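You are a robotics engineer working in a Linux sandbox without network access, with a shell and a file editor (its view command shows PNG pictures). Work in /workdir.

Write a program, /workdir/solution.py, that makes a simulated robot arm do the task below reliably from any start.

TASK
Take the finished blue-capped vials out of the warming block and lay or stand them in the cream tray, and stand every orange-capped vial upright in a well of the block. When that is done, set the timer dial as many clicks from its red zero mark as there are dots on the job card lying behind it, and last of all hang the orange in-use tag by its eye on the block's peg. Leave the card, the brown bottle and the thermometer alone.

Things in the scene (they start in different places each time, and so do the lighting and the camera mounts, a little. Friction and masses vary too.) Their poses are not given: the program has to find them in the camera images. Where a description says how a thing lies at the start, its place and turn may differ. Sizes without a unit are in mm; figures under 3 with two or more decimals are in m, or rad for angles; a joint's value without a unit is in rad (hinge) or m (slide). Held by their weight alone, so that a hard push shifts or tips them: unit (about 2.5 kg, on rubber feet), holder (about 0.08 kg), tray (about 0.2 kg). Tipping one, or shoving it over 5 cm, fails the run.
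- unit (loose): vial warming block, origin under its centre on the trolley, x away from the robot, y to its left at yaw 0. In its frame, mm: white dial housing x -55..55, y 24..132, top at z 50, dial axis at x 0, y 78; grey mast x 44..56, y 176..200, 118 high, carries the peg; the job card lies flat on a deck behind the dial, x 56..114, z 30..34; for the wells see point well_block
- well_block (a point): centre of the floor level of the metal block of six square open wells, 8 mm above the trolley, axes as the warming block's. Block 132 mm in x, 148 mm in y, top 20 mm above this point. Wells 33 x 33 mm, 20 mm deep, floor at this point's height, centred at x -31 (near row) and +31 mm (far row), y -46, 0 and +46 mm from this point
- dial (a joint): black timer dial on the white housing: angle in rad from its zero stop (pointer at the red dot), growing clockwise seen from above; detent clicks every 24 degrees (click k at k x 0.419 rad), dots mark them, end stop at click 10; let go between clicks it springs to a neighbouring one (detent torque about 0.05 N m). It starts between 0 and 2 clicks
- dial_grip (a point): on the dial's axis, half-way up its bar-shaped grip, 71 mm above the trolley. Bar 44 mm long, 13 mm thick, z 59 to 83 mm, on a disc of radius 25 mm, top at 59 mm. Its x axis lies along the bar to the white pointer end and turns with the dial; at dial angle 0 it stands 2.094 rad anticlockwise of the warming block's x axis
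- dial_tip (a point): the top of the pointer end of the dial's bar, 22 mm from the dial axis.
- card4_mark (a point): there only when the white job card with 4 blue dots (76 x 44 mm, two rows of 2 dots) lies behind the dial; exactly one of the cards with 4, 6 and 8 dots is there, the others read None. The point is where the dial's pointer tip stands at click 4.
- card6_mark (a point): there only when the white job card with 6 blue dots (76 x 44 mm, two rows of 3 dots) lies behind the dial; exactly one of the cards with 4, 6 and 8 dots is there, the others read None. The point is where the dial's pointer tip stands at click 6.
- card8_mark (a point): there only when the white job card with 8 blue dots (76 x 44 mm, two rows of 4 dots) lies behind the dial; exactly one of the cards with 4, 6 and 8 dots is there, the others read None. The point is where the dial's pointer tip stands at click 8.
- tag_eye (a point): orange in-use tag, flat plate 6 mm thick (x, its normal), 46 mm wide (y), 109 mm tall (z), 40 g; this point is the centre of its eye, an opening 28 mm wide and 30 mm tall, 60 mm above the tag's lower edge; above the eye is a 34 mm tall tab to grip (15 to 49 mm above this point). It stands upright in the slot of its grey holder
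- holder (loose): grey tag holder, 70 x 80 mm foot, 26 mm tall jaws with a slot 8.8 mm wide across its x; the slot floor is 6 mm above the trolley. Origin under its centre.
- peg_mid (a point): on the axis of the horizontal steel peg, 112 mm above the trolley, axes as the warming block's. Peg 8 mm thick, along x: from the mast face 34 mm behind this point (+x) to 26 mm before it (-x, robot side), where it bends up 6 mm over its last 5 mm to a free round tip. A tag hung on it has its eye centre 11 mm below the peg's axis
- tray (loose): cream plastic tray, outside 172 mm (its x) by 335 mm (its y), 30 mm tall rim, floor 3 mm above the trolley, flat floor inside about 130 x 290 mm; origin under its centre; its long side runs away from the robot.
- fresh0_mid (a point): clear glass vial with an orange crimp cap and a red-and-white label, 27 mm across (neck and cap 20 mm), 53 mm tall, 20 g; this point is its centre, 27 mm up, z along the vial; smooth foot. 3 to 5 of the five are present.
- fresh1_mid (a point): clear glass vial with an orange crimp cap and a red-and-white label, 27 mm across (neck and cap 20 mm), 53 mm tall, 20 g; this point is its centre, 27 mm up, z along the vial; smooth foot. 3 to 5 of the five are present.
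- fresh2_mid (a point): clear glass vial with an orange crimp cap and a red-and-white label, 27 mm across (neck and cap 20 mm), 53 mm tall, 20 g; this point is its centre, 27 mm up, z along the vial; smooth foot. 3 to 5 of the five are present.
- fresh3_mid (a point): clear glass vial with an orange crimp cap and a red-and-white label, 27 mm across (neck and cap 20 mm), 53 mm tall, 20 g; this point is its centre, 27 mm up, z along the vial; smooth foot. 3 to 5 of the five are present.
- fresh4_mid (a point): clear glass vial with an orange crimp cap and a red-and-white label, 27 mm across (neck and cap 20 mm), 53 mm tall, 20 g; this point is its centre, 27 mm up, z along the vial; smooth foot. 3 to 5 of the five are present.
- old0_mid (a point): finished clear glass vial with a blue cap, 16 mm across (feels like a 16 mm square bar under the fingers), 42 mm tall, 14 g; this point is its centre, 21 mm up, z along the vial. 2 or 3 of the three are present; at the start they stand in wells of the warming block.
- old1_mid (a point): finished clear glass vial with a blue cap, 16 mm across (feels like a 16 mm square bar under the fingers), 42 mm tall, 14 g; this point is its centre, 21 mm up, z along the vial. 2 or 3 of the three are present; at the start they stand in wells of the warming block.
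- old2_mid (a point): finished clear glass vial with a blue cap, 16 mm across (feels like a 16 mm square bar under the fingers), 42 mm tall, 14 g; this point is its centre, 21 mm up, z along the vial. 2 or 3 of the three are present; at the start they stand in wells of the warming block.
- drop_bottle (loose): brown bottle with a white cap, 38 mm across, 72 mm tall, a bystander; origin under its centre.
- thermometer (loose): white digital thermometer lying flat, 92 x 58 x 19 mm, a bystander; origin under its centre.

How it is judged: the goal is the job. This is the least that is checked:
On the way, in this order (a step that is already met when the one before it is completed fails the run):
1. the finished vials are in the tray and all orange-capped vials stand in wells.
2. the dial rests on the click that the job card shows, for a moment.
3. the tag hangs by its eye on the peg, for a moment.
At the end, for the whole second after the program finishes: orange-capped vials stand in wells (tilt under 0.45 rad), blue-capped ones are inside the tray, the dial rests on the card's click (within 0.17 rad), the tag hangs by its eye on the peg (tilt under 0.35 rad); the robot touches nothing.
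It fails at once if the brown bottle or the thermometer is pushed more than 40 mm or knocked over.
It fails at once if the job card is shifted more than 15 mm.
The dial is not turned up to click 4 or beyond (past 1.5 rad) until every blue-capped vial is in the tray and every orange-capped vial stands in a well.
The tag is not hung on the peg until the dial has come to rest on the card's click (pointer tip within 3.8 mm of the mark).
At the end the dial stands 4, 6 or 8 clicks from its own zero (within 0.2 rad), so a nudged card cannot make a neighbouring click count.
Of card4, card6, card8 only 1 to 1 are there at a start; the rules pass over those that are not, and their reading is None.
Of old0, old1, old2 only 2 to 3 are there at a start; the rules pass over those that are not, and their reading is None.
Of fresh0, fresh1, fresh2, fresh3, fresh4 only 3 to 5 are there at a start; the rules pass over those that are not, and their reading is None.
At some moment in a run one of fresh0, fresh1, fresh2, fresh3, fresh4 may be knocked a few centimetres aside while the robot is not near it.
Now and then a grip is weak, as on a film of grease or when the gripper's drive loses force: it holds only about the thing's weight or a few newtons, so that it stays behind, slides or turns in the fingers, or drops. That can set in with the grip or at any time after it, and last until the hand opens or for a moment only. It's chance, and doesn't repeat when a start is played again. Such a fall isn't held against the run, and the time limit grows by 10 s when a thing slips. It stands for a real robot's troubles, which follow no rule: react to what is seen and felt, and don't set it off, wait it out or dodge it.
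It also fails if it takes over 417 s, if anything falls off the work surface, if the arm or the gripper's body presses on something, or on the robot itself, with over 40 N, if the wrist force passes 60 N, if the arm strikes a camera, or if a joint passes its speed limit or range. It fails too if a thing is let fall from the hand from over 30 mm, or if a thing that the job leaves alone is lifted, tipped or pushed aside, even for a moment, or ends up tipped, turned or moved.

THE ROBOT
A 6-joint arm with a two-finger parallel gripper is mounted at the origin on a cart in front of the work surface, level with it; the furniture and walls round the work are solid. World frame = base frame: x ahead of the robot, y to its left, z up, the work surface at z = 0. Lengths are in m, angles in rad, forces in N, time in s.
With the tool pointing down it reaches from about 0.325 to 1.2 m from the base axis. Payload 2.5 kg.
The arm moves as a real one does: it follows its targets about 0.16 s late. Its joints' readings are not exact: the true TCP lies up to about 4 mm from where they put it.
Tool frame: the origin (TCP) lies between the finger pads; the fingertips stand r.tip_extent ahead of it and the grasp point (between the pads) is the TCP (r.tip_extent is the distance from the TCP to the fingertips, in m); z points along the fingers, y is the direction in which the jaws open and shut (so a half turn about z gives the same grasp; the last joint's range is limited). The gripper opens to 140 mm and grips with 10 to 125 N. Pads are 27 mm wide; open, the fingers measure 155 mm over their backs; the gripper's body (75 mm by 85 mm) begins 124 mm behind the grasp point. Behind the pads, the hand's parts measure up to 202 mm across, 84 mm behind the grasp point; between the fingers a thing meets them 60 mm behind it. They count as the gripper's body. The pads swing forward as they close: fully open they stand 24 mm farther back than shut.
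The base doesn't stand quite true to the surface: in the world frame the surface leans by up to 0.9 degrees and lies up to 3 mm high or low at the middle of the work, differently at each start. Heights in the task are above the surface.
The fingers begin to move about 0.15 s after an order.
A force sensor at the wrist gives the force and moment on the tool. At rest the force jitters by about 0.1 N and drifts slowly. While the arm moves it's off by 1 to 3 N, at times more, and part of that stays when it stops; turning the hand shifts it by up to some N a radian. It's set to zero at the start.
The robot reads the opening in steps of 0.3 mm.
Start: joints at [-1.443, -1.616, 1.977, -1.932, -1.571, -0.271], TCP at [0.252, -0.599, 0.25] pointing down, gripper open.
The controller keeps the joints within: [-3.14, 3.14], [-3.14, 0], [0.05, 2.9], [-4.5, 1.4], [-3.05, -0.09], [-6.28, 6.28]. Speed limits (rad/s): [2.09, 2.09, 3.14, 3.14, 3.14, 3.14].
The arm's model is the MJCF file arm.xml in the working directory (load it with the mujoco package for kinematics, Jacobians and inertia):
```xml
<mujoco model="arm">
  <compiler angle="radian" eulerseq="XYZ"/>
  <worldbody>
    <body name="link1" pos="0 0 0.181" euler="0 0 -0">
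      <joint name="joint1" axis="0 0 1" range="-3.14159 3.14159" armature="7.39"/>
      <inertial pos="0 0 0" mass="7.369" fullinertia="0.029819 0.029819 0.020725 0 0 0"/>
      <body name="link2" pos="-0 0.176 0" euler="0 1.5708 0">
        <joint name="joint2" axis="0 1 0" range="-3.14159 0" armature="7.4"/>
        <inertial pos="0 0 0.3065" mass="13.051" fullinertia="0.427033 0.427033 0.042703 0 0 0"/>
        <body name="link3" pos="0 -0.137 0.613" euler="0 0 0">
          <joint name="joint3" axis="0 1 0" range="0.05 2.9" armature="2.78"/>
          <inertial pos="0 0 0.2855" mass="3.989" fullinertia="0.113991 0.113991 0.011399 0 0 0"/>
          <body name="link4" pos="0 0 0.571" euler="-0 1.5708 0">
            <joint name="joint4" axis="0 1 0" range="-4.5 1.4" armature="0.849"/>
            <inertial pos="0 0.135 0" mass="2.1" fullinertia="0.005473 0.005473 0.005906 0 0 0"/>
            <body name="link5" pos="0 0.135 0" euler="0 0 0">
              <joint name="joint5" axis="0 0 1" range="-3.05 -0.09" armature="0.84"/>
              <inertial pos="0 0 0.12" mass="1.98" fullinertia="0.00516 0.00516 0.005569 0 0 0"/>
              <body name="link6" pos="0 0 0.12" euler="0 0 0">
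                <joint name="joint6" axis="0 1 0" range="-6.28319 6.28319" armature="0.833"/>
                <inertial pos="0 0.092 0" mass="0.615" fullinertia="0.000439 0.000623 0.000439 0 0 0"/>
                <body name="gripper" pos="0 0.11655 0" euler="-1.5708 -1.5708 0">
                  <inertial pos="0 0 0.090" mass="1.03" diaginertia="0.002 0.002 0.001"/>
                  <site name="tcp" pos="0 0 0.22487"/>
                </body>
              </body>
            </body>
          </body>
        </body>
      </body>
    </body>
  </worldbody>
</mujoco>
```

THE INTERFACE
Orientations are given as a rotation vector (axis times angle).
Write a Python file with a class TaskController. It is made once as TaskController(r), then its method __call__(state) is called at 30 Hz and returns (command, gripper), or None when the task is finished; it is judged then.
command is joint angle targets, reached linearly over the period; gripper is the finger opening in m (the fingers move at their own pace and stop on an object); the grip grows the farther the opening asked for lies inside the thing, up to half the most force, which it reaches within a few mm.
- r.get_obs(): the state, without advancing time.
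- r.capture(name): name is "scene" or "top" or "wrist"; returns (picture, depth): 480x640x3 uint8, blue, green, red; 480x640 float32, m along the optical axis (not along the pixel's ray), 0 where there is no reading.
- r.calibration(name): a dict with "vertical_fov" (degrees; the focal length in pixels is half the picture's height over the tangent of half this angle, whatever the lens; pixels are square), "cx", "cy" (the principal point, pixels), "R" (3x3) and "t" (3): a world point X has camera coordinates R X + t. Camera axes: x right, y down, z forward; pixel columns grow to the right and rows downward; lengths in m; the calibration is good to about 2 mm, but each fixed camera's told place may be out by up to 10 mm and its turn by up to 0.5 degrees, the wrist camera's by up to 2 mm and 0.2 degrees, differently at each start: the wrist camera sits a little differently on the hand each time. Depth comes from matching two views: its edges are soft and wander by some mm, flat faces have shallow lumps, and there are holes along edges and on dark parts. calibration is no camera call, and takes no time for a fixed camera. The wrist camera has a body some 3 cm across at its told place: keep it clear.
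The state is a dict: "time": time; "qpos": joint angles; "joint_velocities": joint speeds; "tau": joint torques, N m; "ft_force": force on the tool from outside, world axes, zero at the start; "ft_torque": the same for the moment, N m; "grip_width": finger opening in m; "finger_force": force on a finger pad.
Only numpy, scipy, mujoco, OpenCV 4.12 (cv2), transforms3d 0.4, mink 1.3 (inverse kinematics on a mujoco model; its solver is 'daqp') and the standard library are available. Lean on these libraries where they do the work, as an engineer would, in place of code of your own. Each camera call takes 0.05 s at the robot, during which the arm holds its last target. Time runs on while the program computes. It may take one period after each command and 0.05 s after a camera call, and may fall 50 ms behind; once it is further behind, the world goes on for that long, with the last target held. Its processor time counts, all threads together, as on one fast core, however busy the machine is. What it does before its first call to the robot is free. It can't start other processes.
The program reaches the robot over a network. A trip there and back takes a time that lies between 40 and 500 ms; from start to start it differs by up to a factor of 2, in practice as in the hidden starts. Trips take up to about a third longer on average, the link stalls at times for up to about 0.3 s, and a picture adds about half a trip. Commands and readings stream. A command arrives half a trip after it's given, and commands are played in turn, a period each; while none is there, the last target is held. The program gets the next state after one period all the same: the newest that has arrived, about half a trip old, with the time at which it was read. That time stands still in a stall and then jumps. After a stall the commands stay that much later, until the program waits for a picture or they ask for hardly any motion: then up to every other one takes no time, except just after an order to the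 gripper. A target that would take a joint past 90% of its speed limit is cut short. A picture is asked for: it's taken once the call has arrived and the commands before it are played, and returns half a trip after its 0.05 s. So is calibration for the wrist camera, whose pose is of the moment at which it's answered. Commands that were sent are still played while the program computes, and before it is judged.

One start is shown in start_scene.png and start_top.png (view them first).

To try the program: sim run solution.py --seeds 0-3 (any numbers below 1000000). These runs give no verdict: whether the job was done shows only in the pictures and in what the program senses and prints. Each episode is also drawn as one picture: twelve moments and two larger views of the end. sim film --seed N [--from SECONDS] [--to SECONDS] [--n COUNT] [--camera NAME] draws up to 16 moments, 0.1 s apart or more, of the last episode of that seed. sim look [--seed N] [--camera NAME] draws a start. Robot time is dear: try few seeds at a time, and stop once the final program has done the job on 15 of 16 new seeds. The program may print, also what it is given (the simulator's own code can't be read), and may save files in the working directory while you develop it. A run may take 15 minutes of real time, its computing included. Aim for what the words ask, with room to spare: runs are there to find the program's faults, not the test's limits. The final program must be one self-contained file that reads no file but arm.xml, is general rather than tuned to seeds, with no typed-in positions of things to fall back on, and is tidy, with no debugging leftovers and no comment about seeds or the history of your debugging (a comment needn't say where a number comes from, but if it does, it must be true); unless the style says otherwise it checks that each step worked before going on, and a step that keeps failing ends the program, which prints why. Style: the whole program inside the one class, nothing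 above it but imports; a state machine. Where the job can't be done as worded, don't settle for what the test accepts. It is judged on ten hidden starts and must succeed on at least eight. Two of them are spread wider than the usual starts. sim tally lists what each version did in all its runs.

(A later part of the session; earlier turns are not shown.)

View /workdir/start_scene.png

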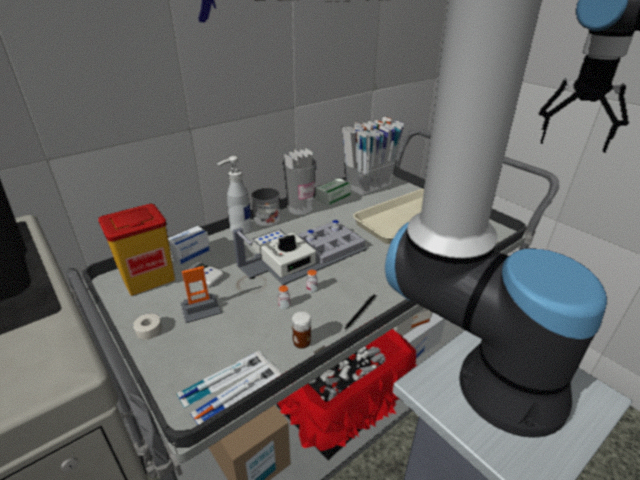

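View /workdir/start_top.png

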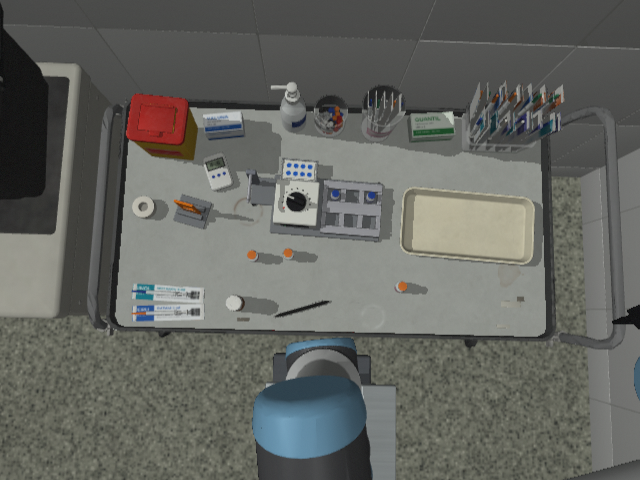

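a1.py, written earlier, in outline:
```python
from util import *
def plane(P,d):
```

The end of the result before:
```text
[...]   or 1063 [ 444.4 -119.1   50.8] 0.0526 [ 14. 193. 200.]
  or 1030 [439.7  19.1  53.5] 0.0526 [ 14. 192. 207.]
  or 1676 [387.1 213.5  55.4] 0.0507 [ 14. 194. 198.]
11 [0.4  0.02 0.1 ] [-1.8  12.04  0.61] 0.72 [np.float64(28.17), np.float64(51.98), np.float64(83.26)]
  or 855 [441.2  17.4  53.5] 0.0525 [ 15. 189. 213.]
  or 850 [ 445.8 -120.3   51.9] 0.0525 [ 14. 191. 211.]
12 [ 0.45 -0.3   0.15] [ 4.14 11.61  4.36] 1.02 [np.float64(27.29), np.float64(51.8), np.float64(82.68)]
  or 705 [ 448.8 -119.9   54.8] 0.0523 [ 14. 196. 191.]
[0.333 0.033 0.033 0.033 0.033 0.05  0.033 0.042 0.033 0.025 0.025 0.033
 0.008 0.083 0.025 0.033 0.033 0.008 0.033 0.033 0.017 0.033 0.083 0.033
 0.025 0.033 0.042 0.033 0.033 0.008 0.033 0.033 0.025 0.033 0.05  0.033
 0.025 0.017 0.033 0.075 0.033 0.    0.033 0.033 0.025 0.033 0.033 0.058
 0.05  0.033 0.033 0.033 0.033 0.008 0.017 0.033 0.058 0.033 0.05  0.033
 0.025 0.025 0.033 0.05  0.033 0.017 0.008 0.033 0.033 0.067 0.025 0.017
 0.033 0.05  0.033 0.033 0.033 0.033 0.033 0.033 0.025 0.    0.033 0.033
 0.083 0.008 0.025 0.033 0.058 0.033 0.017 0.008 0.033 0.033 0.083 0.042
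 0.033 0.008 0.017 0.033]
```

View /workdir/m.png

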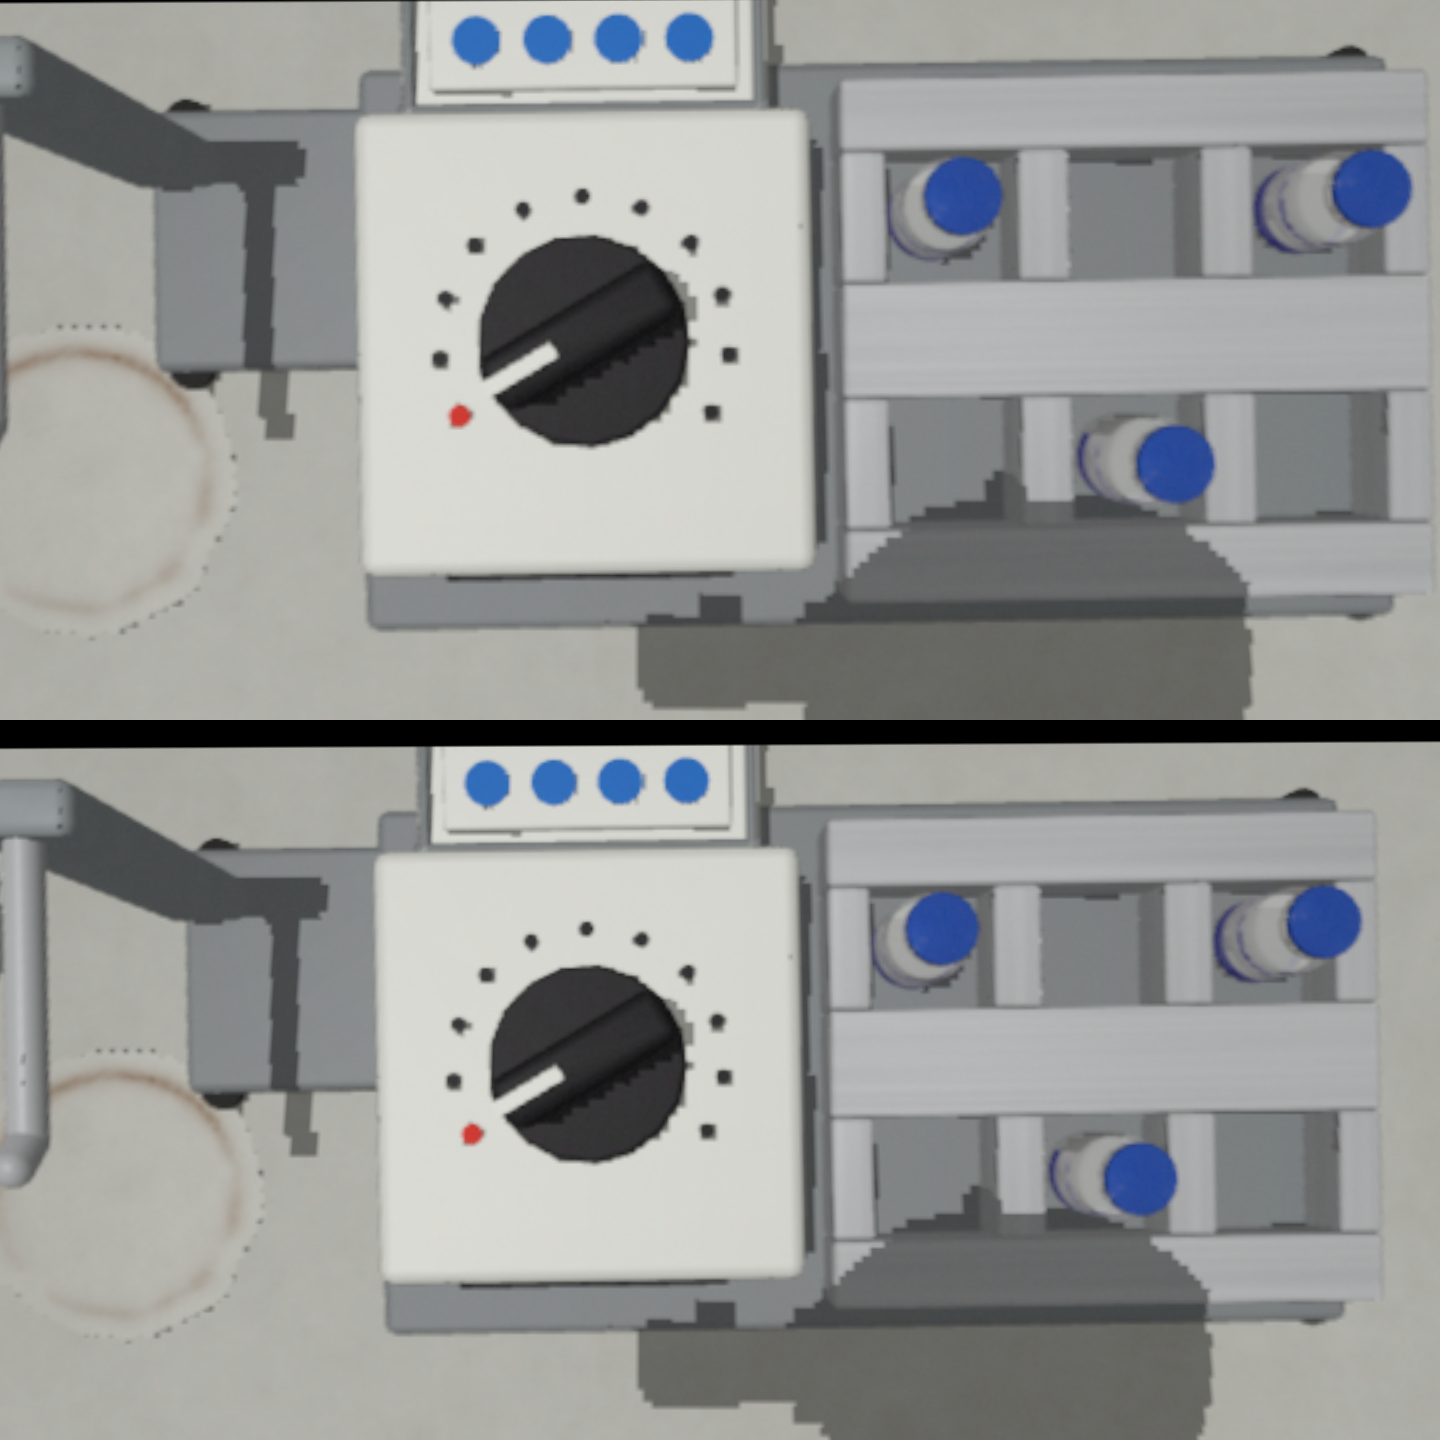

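```bash
cd /workdir; cat > a2.py <<'E'
from a1 import *
from scipy.optimize import least_squares
from scipy.spatial.transform import Rotation as Rot
import mujoco
m=mujoco.MjModel.from_xml_path('arm.xml'); dd=mujoco.MjData(m)
obs=[]; pts=[]; kinds=[]
for i,((im,d),k,p,R) in enumerate(o):
    P=cloud(d,k); c,sd=plane(P,d); H=P[...,2]-(c[0]*(P[...,0]-.55)+c[1]*P[...,1]+c[2])
    hsv=cv2.cvtColor(im,cv2.COLOR_BGR2HSV)
    g=im[...,1]; bg=cv2.morphologyEx(g,cv2.MORPH_CLOSE,np.ones((15,15),'u1'))
    for kind,mk in (('dot',(g<.62*bg)&(np.hypot(P[...,0]-.606,P[...,1]-.081)<.042)&(abs(H-.05)<.003)),('or',(hsv[...,0]>7)&(hsv[...,0]<22)&(hsv[...,1]>140)&(hsv[...,2]>90)),('card',(hsv[...,0]>100)&(hsv[...,0]<112)&(hsv[...,1]>130)&(abs(H-.035)<.004)&(P[...,0]<.73))):
        n,l,st,ce=cv2.connectedComponentsWithStats(mk.astype('u1'))
        for j in range(1,n):
            x,y,w,h,a=st[j]
            if a<10 or x<2 or y<2 or x+w>638 or a/(w*h)<.7 or max(w/h,h/w)>1.25: continue
            if kind!='dot' and a<100: continue
            u,v=ce[j]; X=P[int(v+.5),int(u+.5)]
            if d[int(v+.5),int(u+.5)]==0: continue
            if kind=='or' and (abs(H[int(v),int(u)]-.053)>.003 or X[0]>.6): continue
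            ds=[np.linalg.norm(X-q) for q in pts]
            if ds and min(ds)<(.007 if kind!='or' else .015): id=int(np.argmin(ds))
            else: id=len(pts); pts.append(X); kinds.append(kind)
            obs.append((i,id,u,v,np.median(d[(l==j)&(d>0)])))
obs=np.array(obs); pts=np.array(pts); print(len(obs),len(pts))
k=o[0][1]; f0=240/np.tan(np.radians(k['vertical_fov'])/2)
I=obs[:,0].astype(int); J=obs[:,1].astype(int)
Rk=np.array([x[1]['R'] for x in o]); tk=np.array([x[1]['t'] for x in o])
def res(x,mask):
    a=x[:12]*mask; X=x[12:].reshape(-1,3)
    C=np.einsum('nij,nj->ni',Rk[I],X[J])+tk[I]; C=Rot.from_rotvec(a[:3]).apply(C)+a[3:6]
    n=C[:,:2]/C[:,2:]; n=n*(1+a[7]*(n**2).sum(1,keepdims=True))
    uv=n*f0*(1+a[6])+[k['cx']+a[9],k['cy']+a[10]]
    return np.r_[(uv-obs[:,2:4]).ravel(),(C[:,2]*(1+a[8])+a[11]-obs[:,4])*1e3,x[:12]*1e-2]
for mask in ([0]*12,[1]*6+[0]*6,[1]*6+[1,0,0,0,0,0],[1]*6+[0,1,0,0,0,0],[1]*6+[1,1,0,0,0,0],[1]*6+[1,1,1,0,0,0]):
    s=least_squares(res,np.r_[np.zeros(12),pts.ravel()],args=(np.array(mask),),loss='soft_l1',f_scale=.5,x_scale='jac')
    print(mask,round(s.cost,1),np.std(s.fun).round(2),(s.x[:12]*1e3).round(1))
X=s.x[12:].reshape(-1,3)
for kk,x in zip(kinds,X): print(kk,(x*1e3).round(1))
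D=X[[i for i in range(len(X)) if kinds[i]=='dot' and (J==i).sum()>2]]
print(least_squares(lambda c:np.hypot(D[:,0]-c[0],D[:,1]-c[1])-c[2],[.6,.08,.03]).x)
E
python a2.py
```

```text
107 22
[0, 0, 0, 0, 0, 0, 0, 0, 0, 0, 0, 0] 108.7 1.3 [0. 0. 0. 0. 0. 0. 0. 0. 0. 0. 0. 0.]
[1, 1, 1, 1, 1, 1, 0, 0, 0, 0, 0, 0] 23.7 0.46 [-1.0000e+00 -7.0000e+00  1.1900e+01 -6.7000e+00 -4.9740e+02  2.1667e+03
  0.0000e+00 -0.0000e+00 -0.0000e+00 -0.0000e+00  0.0000e+00 -0.0000e+00]
[1, 1, 1, 1, 1, 1, 1, 0, 0, 0, 0, 0] 20.2 0.42 [-1.200000e+00 -6.700000e+00  1.180000e+01  5.063000e+02  3.404210e+04
 -1.482428e+05 -4.000000e+00 -0.000000e+00 -0.000000e+00  0.000000e+00
  0.000000e+00  0.000000e+00]
[1, 1, 1, 1, 1, 1, 0, 1, 0, 0, 0, 0] 23.2 0.46 [-1.0000e+00 -6.8000e+00  1.1900e+01  2.9000e+01  1.8402e+03 -8.0030e+03
  0.0000e+00 -3.7000e+00 -0.0000e+00 -0.0000e+00 -0.0000e+00  0.0000e+00]
[1, 1, 1, 1, 1, 1, 1, 1, 0, 0, 0, 0] 19.9 0.42 [-1.300000e+00 -6.800000e+00  1.170000e+01  4.656000e+02  3.049000e+04
 -1.328166e+05 -4.900000e+00  4.100000e+00  0.000000e+00  0.000000e+00
 -0.000000e+00 -0.000000e+00]
[1, 1, 1, 1, 1, 1, 1, 1, 1, 0, 0, 0] 19.9 0.42 [-1.300000e+00 -6.700000e+00  1.170000e+01  4.130000e+02  2.758080e+04
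 -1.201281e+05 -5.400000e+00  3.900000e+00  6.000000e-01 -0.000000e+00
 -0.000000e+00  0.000000e+00]
dot [ 6.375000e+02  6.890000e+01 -1.232017e+05]
dot [ 6.282000e+02  1.074000e+02 -1.232014e+05]
dot [ 6.01200e+02  1.15600e+02 -1.23201e+05]
dot [ 5.882000e+02  1.106000e+02 -1.232008e+05]
dot [ 5.898000e+02  5.160000e+01 -1.232018e+05]
or [ 4.480000e+02 -1.197000e+02 -1.232023e+05]
or [ 4.416000e+02  1.830000e+01 -1.232002e+05]
card [ 6.801000e+02  1.102000e+02 -1.232172e+05]
card [ 6.807000e+02  9.280000e+01 -1.232175e+05]
card [ 6.812000e+02  7.530000e+01 -1.232177e+05]
card [ 6.816000e+02  5.780000e+01 -1.232179e+05]
dot [ 6.401000e+02  8.280000e+01 -1.232017e+05]
dot [ 6.366000e+02  9.640000e+01 -1.232014e+05]
dot [ 6.293000e+02  5.710000e+01 -1.232021e+05]
dot [ 6.034000e+02  4.750000e+01 -1.232021e+05]
dot [ 6.173000e+02  4.950000e+01 -1.232023e+05]
or [    392.      206.1 -123197.6]
card [ 7.007000e+02  9.320000e+01 -1.232175e+05]
card [ 7.012000e+02  7.580000e+01 -1.232179e+05]
card [ 7.01700e+02  5.83000e+01 -1.23218e+05]
dot [ 6.156000e+02  1.140000e+02 -1.232011e+05]
card [ 7.000000e+02  1.106000e+02 -1.232177e+05]
[0.60592112 0.081644   0.03407923]
```

```bash
cd /workdir; cat > a3.py <<'E'
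from a1 import *
for i in (6,4,0,7):
    (im,d),k,p,R=o[i]; P=cloud(d,k); T=(P-p)@R
    m=cv2.erode(((im.max(-1)<45)&(T[...,2]<.03)|(d==0)).astype('u1'),np.ones((7,7),'u1')).astype(bool)&(d>0); m[:250]=0
    Q=T[m]*1e3; print('view',i)
    for z in range(20,-135,-10):
        q=Q[(Q[:,2]<=z)&(Q[:,2]>z-10)]
        if len(q)>10: print(z,len(q),'y',np.percentile(q[:,1],[.5,99.5]).round(),'inner',np.percentile(abs(q[:,1]),.5).round(),'x',np.percentile(q[:,0],[99]).round())
cr=[o[11][0][0][270:350,70:170],o[11][0][0][270:350,290:390],o[10][0][0][160:240,510:610],o[2][0][0][20:100,470:570],o[8][0][0][140:220,340:440],o[10][0][0][160:240,290:390]]
cv2.imwrite('m.png',cv2.resize(np.vstack([np.hstack(cr[:3]),np.hstack(cr[3:])]),None,fx=4,fy=4,interpolation=cv2.INTER_CUBIC))
E
python a3.py
```

View /workdir/m.png

```text
view 6
10 67 y [-5.  5.] inner 0.0 x [13.]
0 132 y [-7. 13.] inner 0.0 x [13.]
-10 148 y [-7. 13.] inner 0.0 x [12.]
-20 210 y [-35.  11.] inner 0.0 x [13.]
-30 193 y [-34.  10.] inner 0.0 x [15.]
-40 526 y [-32.  24.] inner 0.0 x [18.]
-50 1580 y [-30.  32.] inner 0.0 x [18.]
-60 3604 y [-31.  30.] inner 2.0 x [12.]
-70 2733 y [-37.  34.] inner 2.0 x [12.]
-80 3905 y [-40.  37.] inner 2.0 x [12.]
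-90 5241 y [-47.  43.] inner 3.0 x [12.]
-100 6890 y [-47.  46.] inner 3.0 x [12.]
-110 6409 y [-49.  50.] inner 4.0 x [16.]
-120 9056 y [-54.  52.] inner 1.0 x [17.]
-130 3658 y [-54.  49.] inner 1.0 x [17.]
view 4
10 108 y [-20.  18.] inner 13.0 x [13.]
0 186 y [-21.  19.] inner 13.0 x [13.]
-10 255 y [-21.  25.] inner 13.0 x [13.]
-20 305 y [-29.  26.] inner 13.0 x [13.]
-30 294 y [-42.  27.] inner 14.0 x [14.]
-40 708 y [-42.  46.] inner 14.0 x [18.]
-50 1319 y [-48.  45.] inner 15.0 x [18.]
-60 3928 y [-46.  44.] inner 14.0 x [12.]
-70 2653 y [-50.  46.] inner 14.0 x [12.]
-80 3835 y [-52.  47.] inner 12.0 x [12.]
-90 5090 y [-53.  50.] inner 11.0 x [12.]
-100 6503 y [-53.  51.] inner 10.0 x [12.]
-110 5483 y [-54.  53.] inner 10.0 x [16.]
-120 8099 y [-56.  53.] inner 1.0 x [17.]
-130 3606 y [-55.  50.] inner 2.0 x [17.]
view 0
10 127 y [-34.  34.] inner 30.0 x [13.]
0 259 y [-35.  33.] inner 29.0 x [13.]
-10 362 y [-37.  36.] inner 29.0 x [13.]
-20 468 y [-44.  43.] inner 29.0 x [13.]
-30 537 y [-55.  63.] inner 29.0 x [13.]
-40 959 y [-52.  55.] inner 29.0 x [16.]
-50 1349 y [-53.  64.] inner 30.0 x [18.]
-60 3629 y [-59.  59.] inner 28.0 x [12.]
-70 2556 y [-59.  59.] inner 25.0 x [12.]
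-80 3558 y [-59.  59.] inner 22.0 x [12.]
-90 4552 y [-60.  59.] inner 20.0 x [12.]
-100 6124 y [-61.  60.] inner 18.0 x [12.]
-110 5307 y [-62.  60.] inner 6.0 x [16.]
-120 7992 y [-60.  56.] inner 0.0 x [17.]
-130 3643 y [-58.  50.] inner 2.0 x [17.]
view 7
10 11 y [-69.  79.] inner 72.0 x [10.]
0 64 y [-76.  87.] inner 69.0 x [12.]
-10 683 y [-74.  74.] inner 68.0 x [12.]
-20 876 y [-76.  82.] inner 69.0 x [13.]
-30 1115 y [-77.  78.] inner 69.0 x [13.]
-40 1310 y [-77.  75.] inner 69.0 x [13.]
-50 1569 y [-91.  74.] inner 69.0 x [13.]
-60 1593 y [-94.  93.] inner 67.0 x [15.]
-70 1746 y [-94.  89.] inner 63.0 x [18.]
-80 4905 y [-98.  85.] inner 59.0 x [12.]
-90 3674 y [-96.  71.] inner 50.0 x [12.]
-100 4387 y [-90.  63.] inner 29.0 x [12.]
-110 5607 y [-86.  55.] inner 8.0 x [12.]
-120 6371 y [-80.  46.] inner 0.0 x [17.]
-130 4309 y [-73.  38.] inner 1.0 x [17.]
```

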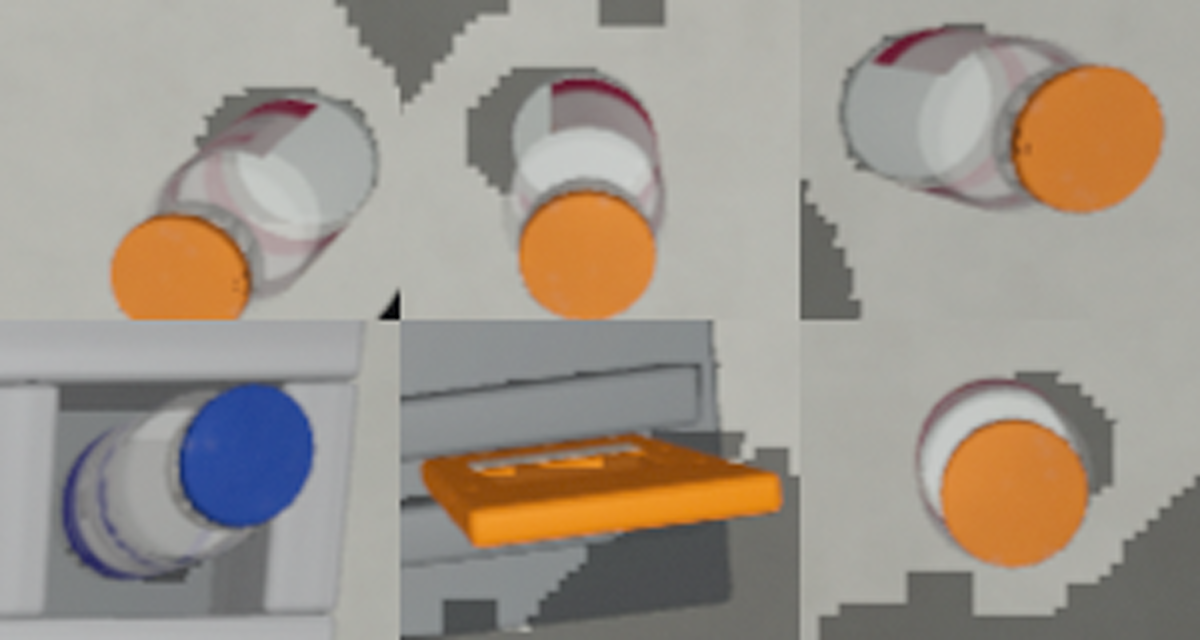

